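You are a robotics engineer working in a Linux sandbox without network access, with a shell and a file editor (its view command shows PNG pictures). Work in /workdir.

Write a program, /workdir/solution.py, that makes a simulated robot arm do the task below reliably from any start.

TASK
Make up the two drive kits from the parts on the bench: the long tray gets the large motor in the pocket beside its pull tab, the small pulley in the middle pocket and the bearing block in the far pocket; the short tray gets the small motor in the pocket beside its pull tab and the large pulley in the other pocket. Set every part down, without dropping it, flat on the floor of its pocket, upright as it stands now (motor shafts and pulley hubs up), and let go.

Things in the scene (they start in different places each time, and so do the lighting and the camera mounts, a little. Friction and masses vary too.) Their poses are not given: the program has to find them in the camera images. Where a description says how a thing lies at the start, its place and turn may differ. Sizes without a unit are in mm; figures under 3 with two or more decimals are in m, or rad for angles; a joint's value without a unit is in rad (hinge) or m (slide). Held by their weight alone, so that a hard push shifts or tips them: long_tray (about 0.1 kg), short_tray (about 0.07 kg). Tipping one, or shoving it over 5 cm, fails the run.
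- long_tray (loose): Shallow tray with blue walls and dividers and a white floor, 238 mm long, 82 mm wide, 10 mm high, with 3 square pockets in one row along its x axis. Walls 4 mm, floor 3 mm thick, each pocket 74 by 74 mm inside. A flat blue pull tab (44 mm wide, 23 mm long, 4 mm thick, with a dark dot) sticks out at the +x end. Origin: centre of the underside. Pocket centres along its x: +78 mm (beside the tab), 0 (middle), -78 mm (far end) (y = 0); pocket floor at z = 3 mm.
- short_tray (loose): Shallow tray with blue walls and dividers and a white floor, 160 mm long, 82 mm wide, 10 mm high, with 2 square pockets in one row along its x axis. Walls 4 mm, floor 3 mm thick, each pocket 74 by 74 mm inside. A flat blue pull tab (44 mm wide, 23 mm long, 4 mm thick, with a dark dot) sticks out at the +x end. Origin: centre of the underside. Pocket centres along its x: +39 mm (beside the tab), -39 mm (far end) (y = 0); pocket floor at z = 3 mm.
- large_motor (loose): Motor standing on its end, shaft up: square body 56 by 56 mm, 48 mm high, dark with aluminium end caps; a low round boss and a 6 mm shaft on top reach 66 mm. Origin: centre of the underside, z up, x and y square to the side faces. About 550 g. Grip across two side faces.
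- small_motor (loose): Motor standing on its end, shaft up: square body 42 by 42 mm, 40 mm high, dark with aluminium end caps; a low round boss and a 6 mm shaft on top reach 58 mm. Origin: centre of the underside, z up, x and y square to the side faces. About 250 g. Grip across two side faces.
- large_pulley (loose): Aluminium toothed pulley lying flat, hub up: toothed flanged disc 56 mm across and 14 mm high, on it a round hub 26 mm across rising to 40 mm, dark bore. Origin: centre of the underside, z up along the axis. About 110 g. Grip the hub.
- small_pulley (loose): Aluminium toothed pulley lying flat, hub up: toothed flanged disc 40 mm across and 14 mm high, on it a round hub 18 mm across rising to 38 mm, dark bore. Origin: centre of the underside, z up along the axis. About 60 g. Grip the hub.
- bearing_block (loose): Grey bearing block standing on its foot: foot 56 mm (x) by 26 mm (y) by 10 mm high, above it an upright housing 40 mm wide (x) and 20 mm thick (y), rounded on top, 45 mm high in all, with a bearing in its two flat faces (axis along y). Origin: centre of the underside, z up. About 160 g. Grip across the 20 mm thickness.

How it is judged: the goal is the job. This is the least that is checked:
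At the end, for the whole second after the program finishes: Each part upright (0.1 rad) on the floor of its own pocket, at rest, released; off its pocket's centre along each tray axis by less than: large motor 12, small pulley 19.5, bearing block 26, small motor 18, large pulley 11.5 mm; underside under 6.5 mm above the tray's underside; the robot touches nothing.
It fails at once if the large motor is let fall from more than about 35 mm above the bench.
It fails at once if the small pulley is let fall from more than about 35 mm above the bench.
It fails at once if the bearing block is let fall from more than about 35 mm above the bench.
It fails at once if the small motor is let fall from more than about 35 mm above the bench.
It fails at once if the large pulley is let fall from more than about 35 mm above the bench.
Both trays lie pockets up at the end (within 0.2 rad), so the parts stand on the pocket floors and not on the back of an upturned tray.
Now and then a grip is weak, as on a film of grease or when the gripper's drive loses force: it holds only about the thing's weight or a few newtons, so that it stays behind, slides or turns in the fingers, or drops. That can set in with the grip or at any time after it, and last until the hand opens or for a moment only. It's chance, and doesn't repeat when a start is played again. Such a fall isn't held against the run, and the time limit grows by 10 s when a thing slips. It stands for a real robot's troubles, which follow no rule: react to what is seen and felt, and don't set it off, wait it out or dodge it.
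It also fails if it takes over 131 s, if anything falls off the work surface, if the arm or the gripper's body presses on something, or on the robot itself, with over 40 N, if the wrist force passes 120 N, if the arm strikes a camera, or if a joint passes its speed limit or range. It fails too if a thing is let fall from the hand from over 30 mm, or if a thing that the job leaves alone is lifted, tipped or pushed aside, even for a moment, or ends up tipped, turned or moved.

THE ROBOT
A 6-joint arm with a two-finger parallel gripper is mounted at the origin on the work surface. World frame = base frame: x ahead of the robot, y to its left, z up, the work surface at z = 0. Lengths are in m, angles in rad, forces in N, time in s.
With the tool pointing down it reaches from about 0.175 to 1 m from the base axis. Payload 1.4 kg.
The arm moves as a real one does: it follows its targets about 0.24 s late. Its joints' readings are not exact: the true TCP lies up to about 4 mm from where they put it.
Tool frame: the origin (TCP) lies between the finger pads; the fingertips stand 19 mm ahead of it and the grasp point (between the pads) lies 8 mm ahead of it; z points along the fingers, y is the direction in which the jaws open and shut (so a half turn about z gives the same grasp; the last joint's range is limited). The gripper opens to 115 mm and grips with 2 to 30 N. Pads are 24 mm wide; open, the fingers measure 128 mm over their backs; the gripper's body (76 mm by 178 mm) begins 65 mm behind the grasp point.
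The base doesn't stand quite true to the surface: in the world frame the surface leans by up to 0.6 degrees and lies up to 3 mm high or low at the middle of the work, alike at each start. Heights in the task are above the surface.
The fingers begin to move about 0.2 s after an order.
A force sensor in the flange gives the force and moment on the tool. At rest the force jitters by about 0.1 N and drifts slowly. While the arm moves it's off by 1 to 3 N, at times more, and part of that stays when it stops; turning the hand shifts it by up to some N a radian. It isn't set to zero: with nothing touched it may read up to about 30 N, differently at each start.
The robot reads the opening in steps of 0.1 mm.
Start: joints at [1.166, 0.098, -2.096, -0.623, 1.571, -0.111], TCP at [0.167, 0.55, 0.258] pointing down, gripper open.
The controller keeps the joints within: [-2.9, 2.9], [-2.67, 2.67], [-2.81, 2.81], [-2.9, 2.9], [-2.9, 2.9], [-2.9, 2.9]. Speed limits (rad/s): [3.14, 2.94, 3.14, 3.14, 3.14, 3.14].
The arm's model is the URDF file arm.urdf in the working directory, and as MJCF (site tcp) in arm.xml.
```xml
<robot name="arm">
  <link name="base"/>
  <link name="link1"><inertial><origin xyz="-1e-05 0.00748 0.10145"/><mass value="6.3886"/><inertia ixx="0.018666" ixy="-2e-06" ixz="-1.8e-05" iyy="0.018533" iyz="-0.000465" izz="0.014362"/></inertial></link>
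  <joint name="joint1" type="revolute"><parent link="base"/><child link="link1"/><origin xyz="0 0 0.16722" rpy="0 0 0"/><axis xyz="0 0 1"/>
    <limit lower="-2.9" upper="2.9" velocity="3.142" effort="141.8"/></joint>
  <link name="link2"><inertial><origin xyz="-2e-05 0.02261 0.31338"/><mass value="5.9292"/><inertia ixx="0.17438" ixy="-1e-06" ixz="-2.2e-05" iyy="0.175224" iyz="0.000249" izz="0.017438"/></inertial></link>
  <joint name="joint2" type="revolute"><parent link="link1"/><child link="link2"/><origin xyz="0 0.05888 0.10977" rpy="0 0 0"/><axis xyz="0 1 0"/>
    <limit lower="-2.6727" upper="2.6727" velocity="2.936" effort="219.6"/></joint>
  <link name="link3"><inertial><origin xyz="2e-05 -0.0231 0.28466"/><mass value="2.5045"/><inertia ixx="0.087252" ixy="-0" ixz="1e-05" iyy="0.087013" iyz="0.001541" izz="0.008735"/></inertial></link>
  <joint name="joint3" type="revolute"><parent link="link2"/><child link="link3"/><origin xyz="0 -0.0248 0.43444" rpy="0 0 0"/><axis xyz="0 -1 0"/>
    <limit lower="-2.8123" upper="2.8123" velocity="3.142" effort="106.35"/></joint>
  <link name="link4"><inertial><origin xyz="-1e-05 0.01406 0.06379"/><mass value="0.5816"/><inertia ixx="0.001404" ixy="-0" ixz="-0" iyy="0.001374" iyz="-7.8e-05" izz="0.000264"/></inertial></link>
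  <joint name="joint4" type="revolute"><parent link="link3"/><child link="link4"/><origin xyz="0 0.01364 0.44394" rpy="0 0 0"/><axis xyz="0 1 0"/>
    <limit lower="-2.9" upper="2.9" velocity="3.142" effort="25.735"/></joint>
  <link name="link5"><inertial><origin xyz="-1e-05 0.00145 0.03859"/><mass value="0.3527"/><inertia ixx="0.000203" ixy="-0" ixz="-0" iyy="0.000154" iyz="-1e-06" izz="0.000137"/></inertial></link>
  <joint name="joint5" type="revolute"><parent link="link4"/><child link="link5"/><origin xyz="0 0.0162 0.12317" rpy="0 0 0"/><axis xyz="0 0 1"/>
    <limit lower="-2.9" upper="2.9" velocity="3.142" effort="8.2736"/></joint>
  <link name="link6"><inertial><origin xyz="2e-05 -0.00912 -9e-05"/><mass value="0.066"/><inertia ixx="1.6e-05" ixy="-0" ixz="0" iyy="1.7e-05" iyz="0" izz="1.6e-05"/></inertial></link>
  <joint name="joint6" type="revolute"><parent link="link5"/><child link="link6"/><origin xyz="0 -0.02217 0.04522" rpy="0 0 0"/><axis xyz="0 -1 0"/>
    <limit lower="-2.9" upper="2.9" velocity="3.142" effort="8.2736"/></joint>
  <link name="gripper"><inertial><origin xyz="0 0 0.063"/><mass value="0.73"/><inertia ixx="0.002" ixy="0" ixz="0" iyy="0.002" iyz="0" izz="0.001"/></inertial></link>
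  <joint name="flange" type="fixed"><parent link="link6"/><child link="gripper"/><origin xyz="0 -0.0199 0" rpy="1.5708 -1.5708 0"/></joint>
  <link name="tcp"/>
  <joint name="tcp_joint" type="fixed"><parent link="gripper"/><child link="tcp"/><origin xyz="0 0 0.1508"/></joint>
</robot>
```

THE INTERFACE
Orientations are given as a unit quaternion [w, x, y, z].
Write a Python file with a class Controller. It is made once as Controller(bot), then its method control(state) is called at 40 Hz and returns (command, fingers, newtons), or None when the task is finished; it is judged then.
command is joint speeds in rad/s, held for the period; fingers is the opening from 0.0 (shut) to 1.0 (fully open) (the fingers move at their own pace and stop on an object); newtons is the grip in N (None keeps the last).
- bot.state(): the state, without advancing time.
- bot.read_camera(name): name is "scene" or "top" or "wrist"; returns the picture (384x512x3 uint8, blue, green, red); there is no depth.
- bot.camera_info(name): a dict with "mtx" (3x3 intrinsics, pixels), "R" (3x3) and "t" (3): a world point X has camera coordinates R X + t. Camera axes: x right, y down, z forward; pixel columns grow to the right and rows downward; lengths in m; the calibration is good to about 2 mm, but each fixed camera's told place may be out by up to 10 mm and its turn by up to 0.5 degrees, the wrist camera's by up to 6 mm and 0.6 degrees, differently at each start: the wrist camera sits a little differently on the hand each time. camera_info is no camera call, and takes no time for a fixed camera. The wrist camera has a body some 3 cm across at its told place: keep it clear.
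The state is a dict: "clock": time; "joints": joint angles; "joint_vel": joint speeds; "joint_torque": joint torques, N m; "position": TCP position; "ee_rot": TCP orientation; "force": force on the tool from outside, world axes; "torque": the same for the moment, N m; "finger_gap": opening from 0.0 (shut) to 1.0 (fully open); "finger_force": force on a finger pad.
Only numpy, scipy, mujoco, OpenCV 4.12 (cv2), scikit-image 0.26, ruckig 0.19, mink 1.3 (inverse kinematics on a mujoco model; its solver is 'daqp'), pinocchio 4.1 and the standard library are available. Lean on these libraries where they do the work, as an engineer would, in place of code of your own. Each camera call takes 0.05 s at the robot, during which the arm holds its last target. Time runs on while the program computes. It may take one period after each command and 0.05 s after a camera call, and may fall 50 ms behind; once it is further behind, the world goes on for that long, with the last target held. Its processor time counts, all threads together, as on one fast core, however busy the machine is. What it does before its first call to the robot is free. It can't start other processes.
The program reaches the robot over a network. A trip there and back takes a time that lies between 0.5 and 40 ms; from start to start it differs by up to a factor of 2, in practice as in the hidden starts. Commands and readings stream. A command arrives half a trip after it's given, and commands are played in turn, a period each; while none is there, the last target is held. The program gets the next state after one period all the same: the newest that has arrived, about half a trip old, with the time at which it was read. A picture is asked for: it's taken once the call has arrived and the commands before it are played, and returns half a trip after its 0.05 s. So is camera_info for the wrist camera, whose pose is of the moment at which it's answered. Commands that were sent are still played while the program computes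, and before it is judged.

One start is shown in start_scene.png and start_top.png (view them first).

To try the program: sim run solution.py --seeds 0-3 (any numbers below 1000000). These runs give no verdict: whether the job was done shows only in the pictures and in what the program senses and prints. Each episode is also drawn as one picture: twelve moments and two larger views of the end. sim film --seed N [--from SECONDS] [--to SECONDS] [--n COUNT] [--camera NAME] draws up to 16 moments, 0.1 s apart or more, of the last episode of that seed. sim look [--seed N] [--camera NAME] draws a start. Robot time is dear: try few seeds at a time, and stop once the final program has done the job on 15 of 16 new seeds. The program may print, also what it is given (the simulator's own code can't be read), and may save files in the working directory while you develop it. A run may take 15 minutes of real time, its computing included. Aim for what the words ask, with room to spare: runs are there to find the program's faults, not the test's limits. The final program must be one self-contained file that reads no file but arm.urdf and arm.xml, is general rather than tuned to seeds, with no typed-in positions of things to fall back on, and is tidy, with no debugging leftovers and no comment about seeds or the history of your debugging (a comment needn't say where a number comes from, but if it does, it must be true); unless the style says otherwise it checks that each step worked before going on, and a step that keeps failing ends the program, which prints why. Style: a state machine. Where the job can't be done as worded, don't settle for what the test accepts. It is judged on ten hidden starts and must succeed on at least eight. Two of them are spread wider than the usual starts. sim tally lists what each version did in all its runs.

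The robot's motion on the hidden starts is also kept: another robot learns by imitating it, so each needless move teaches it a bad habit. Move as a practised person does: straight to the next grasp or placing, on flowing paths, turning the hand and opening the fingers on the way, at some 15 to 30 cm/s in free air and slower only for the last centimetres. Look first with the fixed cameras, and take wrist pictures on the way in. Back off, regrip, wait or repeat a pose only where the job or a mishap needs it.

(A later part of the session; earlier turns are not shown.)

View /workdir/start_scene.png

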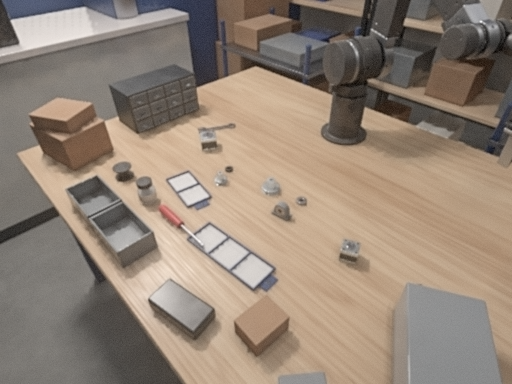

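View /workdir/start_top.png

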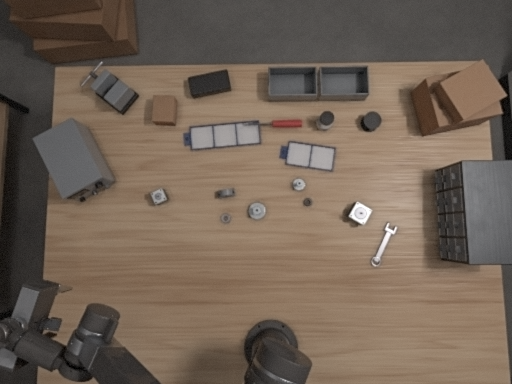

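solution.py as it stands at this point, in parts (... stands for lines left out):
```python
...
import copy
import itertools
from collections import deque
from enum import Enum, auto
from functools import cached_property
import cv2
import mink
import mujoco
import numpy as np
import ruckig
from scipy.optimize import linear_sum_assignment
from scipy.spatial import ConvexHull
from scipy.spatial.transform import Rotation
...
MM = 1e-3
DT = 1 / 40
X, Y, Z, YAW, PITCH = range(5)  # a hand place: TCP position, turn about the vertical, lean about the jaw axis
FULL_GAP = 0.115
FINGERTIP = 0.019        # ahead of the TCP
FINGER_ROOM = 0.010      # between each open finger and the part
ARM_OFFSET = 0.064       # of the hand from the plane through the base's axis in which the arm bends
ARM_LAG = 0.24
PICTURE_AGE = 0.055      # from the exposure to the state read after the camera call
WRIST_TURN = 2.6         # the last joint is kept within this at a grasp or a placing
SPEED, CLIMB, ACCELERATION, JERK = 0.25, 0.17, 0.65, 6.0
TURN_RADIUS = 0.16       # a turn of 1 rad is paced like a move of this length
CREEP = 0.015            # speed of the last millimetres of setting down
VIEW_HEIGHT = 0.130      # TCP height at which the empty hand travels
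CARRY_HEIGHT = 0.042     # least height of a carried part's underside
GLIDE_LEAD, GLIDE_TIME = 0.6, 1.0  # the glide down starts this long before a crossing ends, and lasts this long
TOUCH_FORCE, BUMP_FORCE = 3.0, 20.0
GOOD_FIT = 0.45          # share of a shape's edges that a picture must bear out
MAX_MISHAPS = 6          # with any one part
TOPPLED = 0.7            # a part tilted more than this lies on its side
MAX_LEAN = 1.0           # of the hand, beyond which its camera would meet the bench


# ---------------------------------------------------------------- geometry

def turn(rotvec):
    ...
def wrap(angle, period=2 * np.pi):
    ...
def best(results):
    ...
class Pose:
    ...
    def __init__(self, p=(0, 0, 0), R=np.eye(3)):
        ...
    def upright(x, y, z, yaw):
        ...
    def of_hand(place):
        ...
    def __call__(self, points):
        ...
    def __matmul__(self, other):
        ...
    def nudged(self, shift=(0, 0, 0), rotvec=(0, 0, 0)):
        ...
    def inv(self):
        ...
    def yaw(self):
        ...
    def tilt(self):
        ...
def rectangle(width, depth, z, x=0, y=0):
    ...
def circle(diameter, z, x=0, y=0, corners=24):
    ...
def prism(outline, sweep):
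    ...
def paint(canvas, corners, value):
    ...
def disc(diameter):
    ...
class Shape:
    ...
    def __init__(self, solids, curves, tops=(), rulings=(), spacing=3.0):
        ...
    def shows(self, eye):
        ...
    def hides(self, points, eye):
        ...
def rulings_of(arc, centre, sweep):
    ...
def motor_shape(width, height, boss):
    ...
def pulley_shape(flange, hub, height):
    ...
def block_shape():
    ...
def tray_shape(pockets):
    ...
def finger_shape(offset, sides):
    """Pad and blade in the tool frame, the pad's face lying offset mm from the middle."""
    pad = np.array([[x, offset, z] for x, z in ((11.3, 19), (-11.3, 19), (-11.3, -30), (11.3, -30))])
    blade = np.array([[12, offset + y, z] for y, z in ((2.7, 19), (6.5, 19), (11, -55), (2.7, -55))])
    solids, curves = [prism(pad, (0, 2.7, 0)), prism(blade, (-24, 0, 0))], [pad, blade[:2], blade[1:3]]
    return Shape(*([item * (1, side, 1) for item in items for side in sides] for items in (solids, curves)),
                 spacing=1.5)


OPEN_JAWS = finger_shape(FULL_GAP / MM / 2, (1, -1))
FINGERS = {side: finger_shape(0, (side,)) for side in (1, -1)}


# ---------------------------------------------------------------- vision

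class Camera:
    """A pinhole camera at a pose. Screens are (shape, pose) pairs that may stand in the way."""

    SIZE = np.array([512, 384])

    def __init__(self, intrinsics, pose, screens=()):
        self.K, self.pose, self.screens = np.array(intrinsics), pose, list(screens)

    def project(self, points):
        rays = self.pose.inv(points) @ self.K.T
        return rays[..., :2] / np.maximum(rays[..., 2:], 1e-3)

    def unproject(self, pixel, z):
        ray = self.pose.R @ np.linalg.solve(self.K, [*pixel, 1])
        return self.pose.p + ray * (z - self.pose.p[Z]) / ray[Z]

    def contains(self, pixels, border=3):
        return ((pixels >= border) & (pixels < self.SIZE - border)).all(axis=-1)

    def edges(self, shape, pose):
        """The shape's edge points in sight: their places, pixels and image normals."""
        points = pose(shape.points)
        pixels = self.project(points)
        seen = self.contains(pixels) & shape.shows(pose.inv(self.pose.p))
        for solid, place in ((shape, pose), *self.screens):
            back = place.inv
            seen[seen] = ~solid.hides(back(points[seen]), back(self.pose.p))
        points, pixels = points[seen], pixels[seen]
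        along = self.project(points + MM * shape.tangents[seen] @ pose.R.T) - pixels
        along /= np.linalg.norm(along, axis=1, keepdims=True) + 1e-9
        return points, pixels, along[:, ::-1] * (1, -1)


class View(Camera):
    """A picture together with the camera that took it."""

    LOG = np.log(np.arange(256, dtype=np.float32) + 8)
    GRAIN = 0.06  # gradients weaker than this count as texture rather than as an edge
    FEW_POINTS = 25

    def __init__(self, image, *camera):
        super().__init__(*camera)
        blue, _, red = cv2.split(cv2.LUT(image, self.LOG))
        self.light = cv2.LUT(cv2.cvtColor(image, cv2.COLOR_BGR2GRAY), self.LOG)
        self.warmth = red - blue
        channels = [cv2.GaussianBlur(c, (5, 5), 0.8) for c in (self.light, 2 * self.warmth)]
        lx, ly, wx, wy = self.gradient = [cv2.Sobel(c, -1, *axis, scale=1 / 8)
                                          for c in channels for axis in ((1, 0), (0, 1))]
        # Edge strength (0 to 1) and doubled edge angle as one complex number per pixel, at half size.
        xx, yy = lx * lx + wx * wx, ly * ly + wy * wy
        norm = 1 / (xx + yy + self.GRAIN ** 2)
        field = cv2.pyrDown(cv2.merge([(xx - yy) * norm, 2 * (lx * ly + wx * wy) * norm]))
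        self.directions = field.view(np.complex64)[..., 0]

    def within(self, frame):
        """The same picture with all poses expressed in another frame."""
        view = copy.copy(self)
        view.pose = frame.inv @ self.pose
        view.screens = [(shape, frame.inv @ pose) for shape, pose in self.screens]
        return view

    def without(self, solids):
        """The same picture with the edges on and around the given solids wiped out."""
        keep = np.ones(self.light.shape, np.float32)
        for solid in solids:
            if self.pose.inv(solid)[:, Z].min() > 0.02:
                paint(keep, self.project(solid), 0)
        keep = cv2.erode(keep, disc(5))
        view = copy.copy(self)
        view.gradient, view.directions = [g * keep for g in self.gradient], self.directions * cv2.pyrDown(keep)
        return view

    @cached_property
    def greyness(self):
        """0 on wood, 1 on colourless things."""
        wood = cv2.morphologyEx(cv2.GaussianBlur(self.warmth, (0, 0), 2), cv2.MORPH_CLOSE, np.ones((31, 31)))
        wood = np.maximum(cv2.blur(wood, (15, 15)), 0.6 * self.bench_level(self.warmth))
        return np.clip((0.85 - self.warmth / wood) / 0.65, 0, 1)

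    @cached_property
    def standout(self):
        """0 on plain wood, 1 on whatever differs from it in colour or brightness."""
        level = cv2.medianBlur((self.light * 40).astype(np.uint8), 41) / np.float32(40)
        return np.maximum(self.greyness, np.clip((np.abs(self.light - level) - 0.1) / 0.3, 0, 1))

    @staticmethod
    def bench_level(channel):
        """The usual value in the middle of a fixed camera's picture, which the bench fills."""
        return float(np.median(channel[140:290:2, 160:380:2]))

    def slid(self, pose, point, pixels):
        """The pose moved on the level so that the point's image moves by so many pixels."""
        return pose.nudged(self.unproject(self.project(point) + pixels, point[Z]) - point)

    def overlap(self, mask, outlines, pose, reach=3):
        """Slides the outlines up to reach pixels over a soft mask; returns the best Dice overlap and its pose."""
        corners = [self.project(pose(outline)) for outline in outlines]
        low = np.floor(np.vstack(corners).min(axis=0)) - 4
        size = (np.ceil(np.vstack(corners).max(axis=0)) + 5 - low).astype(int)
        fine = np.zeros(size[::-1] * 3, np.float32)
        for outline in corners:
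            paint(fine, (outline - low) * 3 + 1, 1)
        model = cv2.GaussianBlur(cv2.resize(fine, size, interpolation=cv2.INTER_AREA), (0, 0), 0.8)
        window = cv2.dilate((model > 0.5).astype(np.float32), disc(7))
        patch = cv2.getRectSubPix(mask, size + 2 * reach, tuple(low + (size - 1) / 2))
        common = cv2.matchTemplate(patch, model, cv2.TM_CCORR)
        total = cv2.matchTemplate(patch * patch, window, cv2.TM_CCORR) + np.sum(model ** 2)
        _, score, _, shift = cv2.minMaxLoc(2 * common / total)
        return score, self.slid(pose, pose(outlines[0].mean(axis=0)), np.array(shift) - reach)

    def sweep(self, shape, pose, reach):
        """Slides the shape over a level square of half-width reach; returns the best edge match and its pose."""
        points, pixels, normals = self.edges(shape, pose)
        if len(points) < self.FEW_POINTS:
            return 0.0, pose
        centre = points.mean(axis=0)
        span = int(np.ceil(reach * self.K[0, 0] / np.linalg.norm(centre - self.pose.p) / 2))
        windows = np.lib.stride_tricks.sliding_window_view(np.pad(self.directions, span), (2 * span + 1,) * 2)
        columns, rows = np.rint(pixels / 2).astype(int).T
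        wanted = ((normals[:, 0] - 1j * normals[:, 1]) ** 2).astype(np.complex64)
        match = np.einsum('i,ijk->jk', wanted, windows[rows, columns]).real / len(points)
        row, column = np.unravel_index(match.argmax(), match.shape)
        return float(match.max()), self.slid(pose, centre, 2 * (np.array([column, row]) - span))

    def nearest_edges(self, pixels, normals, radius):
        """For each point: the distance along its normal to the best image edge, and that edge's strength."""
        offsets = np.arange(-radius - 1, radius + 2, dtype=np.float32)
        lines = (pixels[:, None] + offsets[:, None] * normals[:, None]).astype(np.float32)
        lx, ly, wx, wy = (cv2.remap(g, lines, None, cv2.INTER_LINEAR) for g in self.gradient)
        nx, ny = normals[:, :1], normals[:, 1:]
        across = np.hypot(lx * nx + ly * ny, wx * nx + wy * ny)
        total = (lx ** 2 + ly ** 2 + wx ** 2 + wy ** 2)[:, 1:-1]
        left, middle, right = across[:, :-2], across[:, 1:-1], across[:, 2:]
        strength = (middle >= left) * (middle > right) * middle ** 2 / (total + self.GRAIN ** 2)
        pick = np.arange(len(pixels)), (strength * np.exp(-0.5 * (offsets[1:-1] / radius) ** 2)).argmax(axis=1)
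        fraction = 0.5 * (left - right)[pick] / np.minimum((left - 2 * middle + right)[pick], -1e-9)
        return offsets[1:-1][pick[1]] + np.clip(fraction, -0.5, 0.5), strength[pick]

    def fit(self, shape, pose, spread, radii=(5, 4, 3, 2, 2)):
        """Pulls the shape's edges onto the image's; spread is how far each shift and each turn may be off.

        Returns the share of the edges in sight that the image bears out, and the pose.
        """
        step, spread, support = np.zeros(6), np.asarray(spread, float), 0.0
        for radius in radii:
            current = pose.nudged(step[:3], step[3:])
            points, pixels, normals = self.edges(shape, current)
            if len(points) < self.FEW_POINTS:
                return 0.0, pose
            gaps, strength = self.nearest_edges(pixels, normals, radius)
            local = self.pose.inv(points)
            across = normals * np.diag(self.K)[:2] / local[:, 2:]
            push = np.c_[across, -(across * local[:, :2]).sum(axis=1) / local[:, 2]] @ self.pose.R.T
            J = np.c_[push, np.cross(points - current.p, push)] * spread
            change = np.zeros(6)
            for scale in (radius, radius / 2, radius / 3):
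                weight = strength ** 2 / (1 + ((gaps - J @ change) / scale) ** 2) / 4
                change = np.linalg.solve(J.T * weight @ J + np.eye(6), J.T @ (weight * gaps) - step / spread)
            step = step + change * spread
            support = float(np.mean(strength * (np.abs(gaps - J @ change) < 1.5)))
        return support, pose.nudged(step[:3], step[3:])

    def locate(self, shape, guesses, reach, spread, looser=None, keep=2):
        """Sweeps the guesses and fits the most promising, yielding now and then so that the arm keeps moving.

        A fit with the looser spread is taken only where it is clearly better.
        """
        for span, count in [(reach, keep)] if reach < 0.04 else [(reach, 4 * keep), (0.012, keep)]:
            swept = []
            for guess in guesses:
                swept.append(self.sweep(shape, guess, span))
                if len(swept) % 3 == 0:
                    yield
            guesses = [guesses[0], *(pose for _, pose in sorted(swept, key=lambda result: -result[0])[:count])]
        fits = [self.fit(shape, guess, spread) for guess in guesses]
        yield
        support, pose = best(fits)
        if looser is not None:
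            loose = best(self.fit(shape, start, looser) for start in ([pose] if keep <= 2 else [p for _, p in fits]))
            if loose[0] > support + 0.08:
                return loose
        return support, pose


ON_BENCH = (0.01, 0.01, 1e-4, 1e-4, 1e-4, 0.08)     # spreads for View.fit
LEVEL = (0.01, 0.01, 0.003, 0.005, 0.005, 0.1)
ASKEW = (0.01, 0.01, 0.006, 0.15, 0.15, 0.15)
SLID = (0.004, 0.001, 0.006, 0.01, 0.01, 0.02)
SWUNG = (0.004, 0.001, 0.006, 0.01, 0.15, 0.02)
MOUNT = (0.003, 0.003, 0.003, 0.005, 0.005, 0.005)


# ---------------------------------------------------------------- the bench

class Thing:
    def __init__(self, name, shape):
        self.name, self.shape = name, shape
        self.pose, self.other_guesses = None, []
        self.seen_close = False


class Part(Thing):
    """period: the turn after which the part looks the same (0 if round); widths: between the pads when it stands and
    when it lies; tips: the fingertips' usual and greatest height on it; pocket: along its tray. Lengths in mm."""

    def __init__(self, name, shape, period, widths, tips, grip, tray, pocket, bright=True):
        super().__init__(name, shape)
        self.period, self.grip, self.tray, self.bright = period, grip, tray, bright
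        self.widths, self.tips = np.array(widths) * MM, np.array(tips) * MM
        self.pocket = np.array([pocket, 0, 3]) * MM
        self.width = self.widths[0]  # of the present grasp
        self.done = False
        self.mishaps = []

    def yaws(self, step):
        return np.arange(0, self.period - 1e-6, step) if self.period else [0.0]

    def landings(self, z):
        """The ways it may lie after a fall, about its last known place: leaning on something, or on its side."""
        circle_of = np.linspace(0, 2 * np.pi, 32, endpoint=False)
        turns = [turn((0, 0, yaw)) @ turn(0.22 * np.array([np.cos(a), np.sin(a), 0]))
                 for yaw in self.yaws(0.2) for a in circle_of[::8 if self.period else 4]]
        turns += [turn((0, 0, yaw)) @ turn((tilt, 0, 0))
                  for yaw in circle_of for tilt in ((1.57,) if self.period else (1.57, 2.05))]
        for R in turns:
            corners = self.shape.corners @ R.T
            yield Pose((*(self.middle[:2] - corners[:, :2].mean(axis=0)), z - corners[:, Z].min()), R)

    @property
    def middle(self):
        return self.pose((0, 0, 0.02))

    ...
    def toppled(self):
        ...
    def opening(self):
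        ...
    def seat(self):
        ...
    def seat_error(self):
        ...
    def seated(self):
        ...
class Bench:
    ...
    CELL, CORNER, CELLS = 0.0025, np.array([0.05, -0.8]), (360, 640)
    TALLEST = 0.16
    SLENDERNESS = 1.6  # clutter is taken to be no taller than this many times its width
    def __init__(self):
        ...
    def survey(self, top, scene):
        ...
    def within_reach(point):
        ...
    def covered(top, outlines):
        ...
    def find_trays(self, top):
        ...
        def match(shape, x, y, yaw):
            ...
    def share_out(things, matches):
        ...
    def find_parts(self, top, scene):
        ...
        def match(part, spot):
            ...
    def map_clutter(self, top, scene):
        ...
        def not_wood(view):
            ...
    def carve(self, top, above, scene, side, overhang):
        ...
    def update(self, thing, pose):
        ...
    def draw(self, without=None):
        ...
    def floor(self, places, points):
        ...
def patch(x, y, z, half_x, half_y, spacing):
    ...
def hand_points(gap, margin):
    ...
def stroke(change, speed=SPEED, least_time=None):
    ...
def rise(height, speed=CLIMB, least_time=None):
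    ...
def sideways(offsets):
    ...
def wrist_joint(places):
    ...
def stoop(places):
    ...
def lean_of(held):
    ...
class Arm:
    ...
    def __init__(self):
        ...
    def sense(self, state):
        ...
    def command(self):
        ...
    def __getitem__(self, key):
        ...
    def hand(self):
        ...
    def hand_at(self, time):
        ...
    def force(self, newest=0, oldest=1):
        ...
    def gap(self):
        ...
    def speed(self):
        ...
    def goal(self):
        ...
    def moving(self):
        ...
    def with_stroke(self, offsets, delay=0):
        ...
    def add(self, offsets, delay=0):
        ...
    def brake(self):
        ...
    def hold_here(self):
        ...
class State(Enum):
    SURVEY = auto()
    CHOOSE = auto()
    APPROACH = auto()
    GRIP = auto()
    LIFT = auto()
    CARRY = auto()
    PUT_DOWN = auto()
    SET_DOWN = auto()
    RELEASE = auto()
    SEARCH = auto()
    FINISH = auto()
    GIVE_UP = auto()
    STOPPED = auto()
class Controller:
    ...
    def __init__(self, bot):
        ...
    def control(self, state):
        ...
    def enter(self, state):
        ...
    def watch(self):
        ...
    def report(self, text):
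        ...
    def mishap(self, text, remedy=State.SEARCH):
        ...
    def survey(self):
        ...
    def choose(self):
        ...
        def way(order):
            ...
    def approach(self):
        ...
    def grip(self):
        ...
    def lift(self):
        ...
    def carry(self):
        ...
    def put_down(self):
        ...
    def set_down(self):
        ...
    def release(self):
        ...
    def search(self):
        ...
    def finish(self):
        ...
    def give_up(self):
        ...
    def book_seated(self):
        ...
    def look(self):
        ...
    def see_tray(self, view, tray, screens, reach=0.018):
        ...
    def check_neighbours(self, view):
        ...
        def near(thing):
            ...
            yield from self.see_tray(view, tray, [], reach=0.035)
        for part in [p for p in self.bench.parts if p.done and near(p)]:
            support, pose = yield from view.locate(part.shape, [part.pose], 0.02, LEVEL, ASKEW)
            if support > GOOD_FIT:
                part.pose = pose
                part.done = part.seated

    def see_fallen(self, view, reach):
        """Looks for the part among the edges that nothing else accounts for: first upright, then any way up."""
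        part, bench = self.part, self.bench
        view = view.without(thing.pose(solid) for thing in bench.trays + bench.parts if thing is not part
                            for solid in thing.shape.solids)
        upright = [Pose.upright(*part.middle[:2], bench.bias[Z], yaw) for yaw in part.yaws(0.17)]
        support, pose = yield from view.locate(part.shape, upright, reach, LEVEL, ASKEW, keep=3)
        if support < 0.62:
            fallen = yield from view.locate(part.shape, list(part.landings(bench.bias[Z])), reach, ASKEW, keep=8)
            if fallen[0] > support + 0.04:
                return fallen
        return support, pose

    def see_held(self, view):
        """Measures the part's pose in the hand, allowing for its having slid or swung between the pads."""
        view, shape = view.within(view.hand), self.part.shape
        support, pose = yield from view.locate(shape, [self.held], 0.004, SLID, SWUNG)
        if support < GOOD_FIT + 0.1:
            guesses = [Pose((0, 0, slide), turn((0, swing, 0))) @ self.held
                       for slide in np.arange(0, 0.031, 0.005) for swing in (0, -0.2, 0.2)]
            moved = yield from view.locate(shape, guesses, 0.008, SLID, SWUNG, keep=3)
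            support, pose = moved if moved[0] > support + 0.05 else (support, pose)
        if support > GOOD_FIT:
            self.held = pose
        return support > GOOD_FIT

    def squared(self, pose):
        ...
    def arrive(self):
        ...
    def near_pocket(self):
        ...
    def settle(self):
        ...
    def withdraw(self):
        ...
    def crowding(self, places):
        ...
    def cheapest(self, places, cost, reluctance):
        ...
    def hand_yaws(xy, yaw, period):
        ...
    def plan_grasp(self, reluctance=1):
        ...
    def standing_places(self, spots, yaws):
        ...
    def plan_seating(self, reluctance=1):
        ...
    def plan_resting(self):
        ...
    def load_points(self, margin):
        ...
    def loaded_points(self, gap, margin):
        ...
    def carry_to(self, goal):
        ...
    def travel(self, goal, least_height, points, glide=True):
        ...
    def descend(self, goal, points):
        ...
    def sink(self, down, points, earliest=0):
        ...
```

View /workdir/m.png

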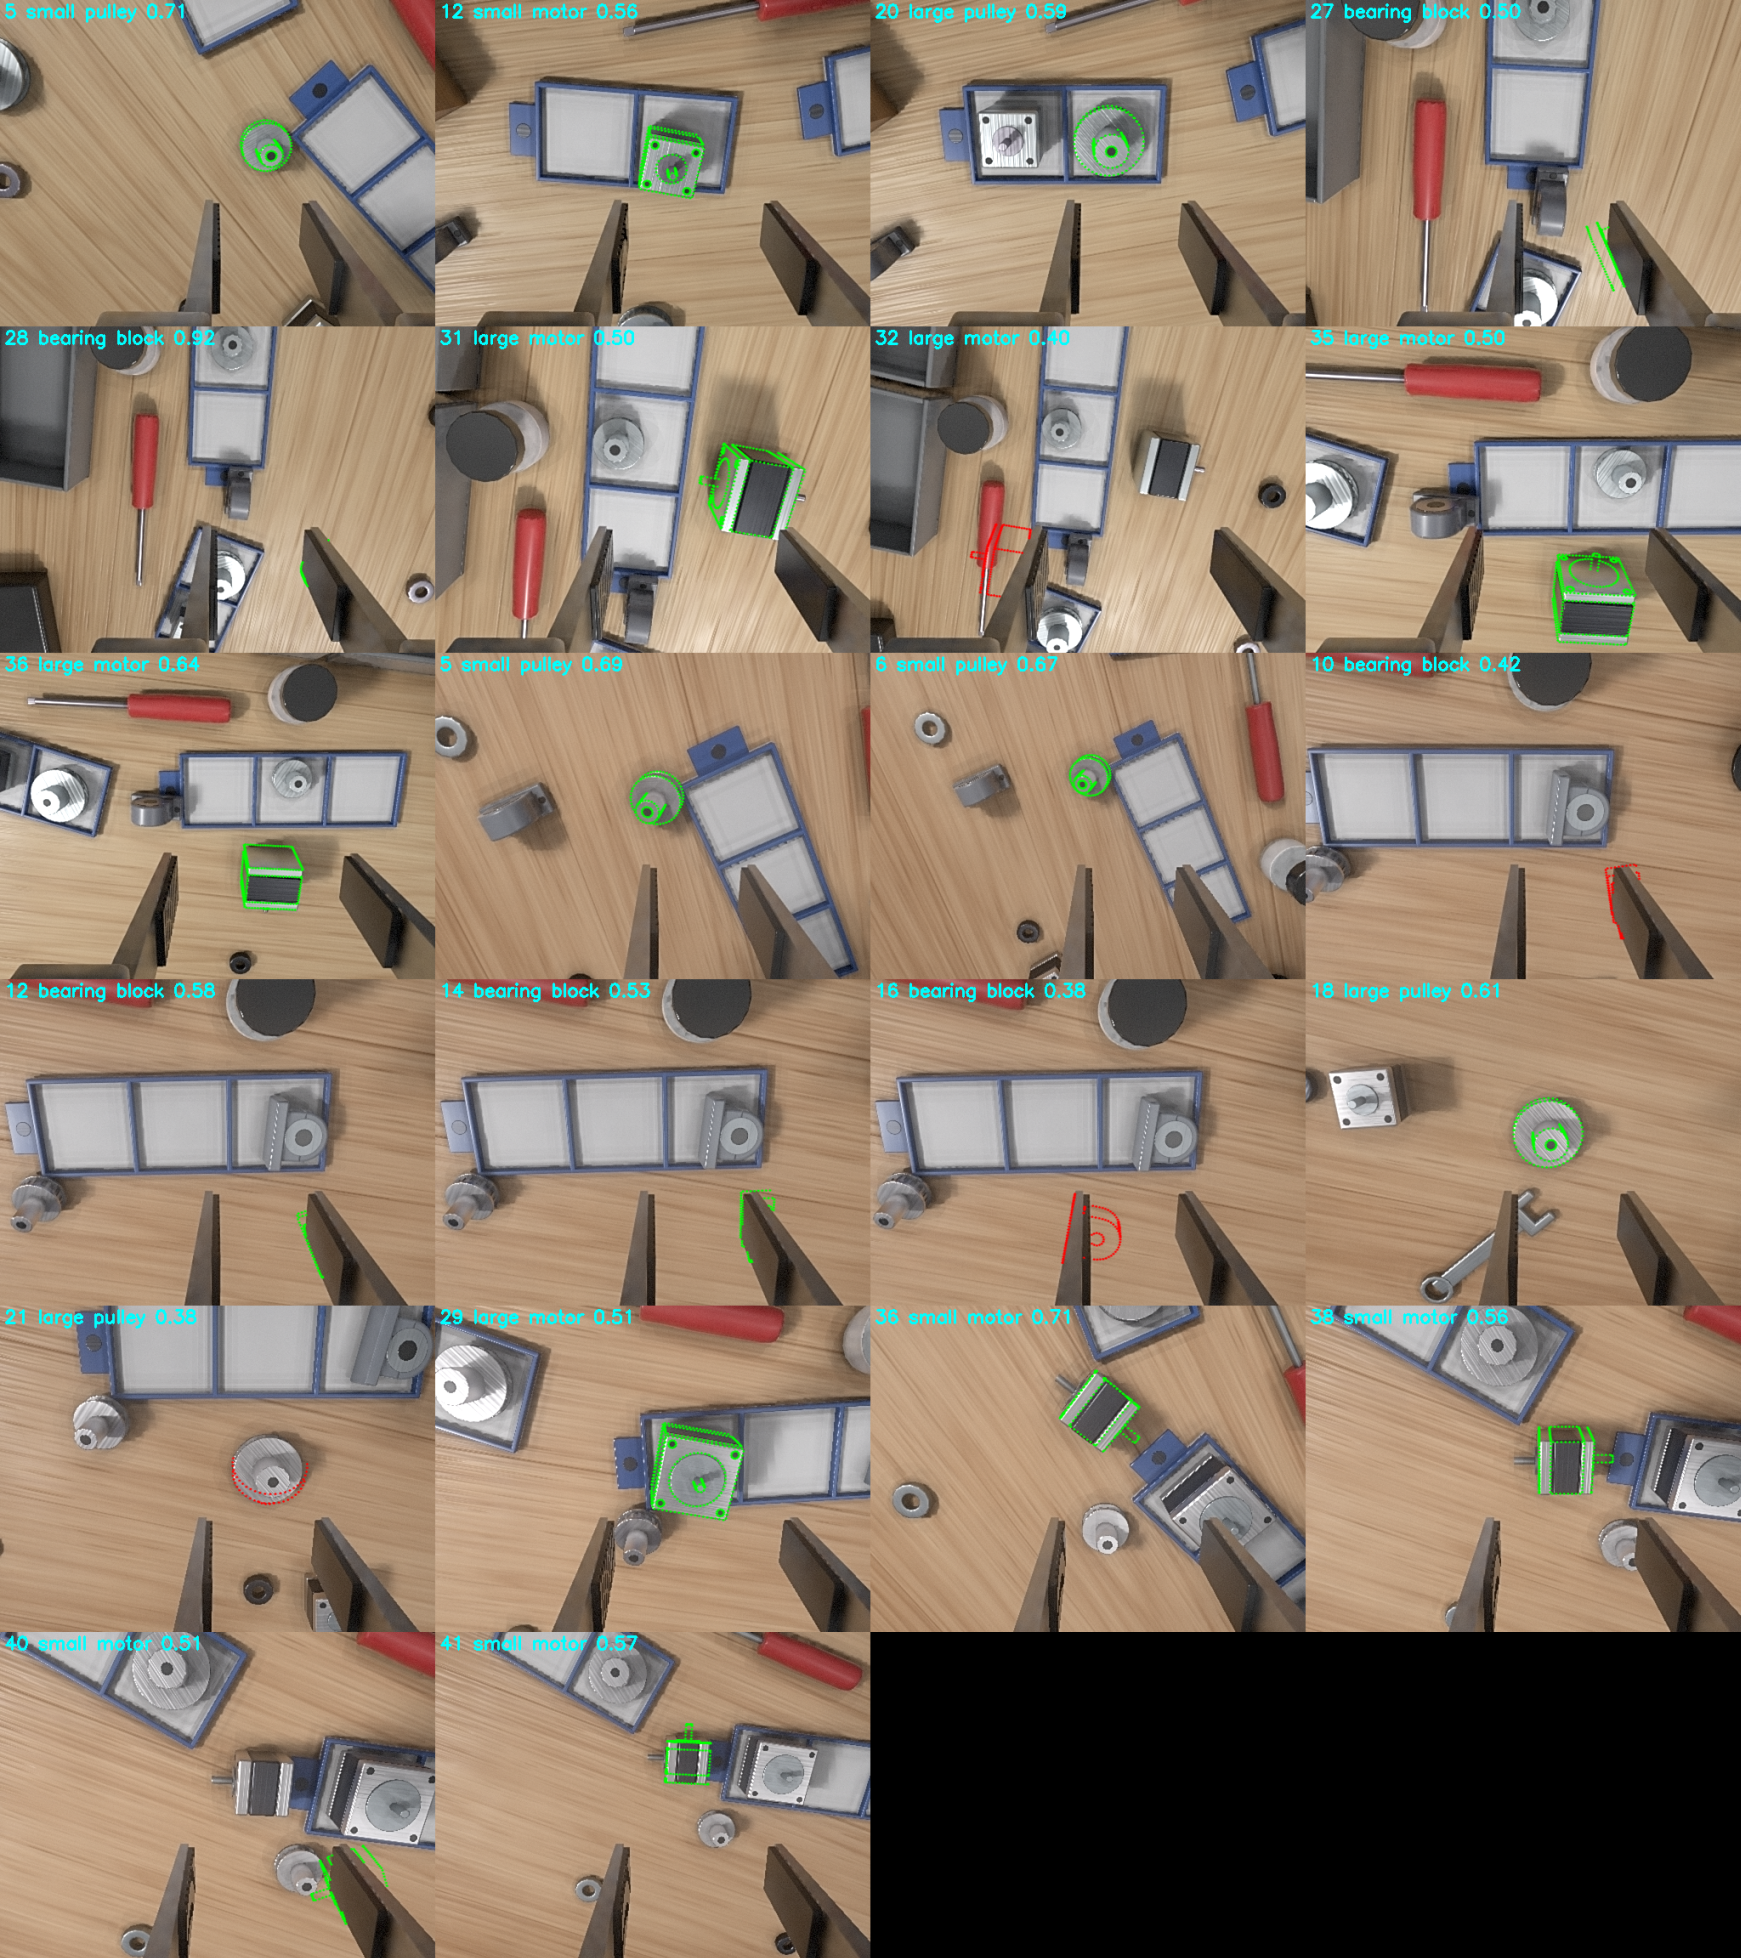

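```bash
cd /workdir; python3 - <<'EOF'
s=open('solution.py').read()
def rep(a,b):
    global s
    assert s.count(a)==1,(s.count(a),a); s=s.replace(a,b)
def between(a,b,new):
    global s
    i=s.index(a);j=s.index(b,i) if b else len(s); s=s[:i]+new+s[j:]
between("    def locate(","\n\nON_BENCH",'''    def sweep_all(self, shape, guesses, reach):
        """The guesses after sweeping, best first. Yields now and then, so that the arm keeps moving."""
        swept = []
        for guess in guesses:
            swept.append(self.sweep(shape, guess, reach))
            if len(swept) % 3 == 0:
                yield
        return [pose for _, pose in sorted(swept, key=lambda result: -result[0])]

    def locate(self, shape, guesses, reach, spread, looser=None, keep=2):
        """Fits the first guess and the best swept ones; a fit with the looser spread must be clearly better."""
        swept = yield from self.sweep_all(shape, guesses, reach)
        support, pose = best(self.fit(shape, start, spread) for start in (guesses[0], *swept[:keep]))
        yield
        if looser is not None:
            loose = self.fit(shape, pose, looser)
            if loose[0] > support + 0.08:
                return loose
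        return support, pose
''')
between("    def without(","        keep = cv2.erode",'''    def without(self, things):
        """The same picture with the edges on and around the screens and the given (shape, pose) pairs wiped out."""
        keep = np.ones(self.light.shape, np.float32)
        for shape, pose in (*self.screens, *things):
            for solid in map(pose, shape.solids):
                if self.pose.inv(solid)[:, Z].min() > 0.02:
                    paint(keep, self.project(solid), 0)
''')
rep('''self.directions * cv2.pyrDown(keep)
''','''self.directions * cv2.pyrDown(keep)
        view.screens = []
''')
between("    def landings(","    @property\n    def middle",'''    def landings(self, middle, z):
        """The ways it may lie after a fall, about a point: upright, leaning on something, or on its side."""
        headings = np.linspace(0, 2 * np.pi, 32, endpoint=False)
        leans = [(0, 0, 0), *((0.22 * np.cos(a), 0.22 * np.sin(a), 0) for a in headings[::8 if self.period else 4])]
        sides = (1.57,) if self.period else (1.57, 2.05)
        turns = [turn((0, 0, yaw)) @ turn(lean) for yaw in self.yaws(0.2) for lean in leans]
        turns += [turn((0, 0, yaw)) @ turn((tilt, 0, 0)) for yaw in headings for tilt in sides]
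        return [Pose((*(middle - R @ MIDDLE)[:2], z - (self.shape.corners @ R[Z]).min()), R) for R in turns]

''')
rep("self.pose((0, 0, 0.02))","self.pose(MIDDLE)")
rep("TOPPLED = 0.7 ","MIDDLE = np.array([0, 0, 0.022])  # roughly, of every part in its own frame\nTOPPLED = 0.7 ")
between("    def see_fallen","    def see_held",'''    def see_fallen(self, view, reach):
        """Looks for the part among the edges that nothing else accounts for: first upright, then any way up."""
        def evidence(fit):
            return (fit[0] - 0.3) * len(view.edges(shape, fit[1])[0])

        part, shape, z = self.part, self.part.shape, self.bench.bias[Z]
        view = view.without((t.shape, t.pose) for t in self.bench.trays + self.bench.parts if t is not part)
        upright = [Pose.upright(*part.middle[:2], z, yaw) for yaw in part.yaws(0.17)]
        swept = yield from view.sweep_all(shape, upright, reach)
        fits = [(yield from view.locate(shape, swept[:4], 0.012, LEVEL))]
        if fits[0][0] > 0.62:
            return fits[0]
        swept = yield from view.sweep_all(shape, part.landings(part.middle, z), reach)
        for _ in range(2):
            middle = swept[0](MIDDLE)
            poses = yield from view.sweep_all(shape, part.landings(middle, z), 0.014)
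            fits += [view.fit(shape, pose, ASKEW, radii=(5, 5, 4, 3, 2, 2)) for pose in poses[:14]]
            swept = [pose for pose in swept if np.linalg.norm(pose(MIDDLE) - middle) > 0.02] or swept
        return max(fits, key=evidence)

''')
open('solution.py','w').write(s)
EOF
OMP_NUM_THREADS=1 python3 dev/t11.py 16917906 16917903
```

View /workdir/m.png

```text
5 small pulley 0.71 [599.02 -38.78  -4.33] [0. 0. 1.] 0.1
12 small motor 0.56 [627.88  93.42  -8.55] [ 0.15 -0.01  0.99] 1.3
20 large pulley 0.59 [642.53  86.73  -4.31] [-0. -0.  1.] 0.6
27 bearing block 0.46 [637.54  -8.6   -5.84] [ 0.08 -0.02  1.  ] 1.3
28 bearing block 0.72 [747.21 -55.2   10.17] [-0.22  0.04  0.97] 2.1
31 large motor 0.63 [ 600.93 -141.31   11.96] [-1.   -0.04  0.  ] 1.8
32 large motor 0.59 [ 551.55 -139.59    8.49] [1.   0.02 0.  ] 2.5
35 large motor 0.4 [ 689.61 -151.8    -0.85] [0.14 0.19 0.97] 1.5
36 large motor 0.65 [ 602.41 -145.3    17.79] [-1.   -0.04 -0.04] 2.2
5 small pulley 0.69 [572.73  46.42   2.66] [-0.27 -0.01  0.96] 0.6
6 small pulley 0.68 [573.2   46.36   1.03] [-0.28 -0.02  0.96] 0.8
10 bearing block 0.49 [ 750.03 -192.46    9.83] [-1.    0.01 -0.03] 1.2
12 bearing block 0.48 [ 699.36 -134.2     9.35] [ 0.98  0.17 -0.11] 1.2
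14 bearing block 0.49 [ 749.99 -180.61    9.9 ] [-1.    0.01 -0.03] 1.4
16 bearing block 0.42 [ 715.05 -122.85    9.34] [-0.97 -0.23  0.1 ] 1.2
18 large pulley 0.63 [ 453.66 -320.16   -4.9 ] [ 0.   -0.01  1.  ] 0.5
21 large pulley 0.67 [559.88 -95.58  -4.6 ] [-0.  0.  1.] 0.1
29 large motor 0.49 [626.96   3.08  -6.64] [0.19 0.09 0.98] 2.1
36 small motor 0.67 [610.53  97.55   7.14] [-0.29  0.96 -0.06] 1.3
38 small motor 0.57 [611.42  84.12   4.13] [-0.3   0.95 -0.07] 1.1
40 small motor 0.48 [622.01  68.73   7.61] [-0.31  0.95 -0.08] 1.3
41 small motor 0.57 [596.39  81.14  14.66] [ 0.94  0.3  -0.15] 1.7
```

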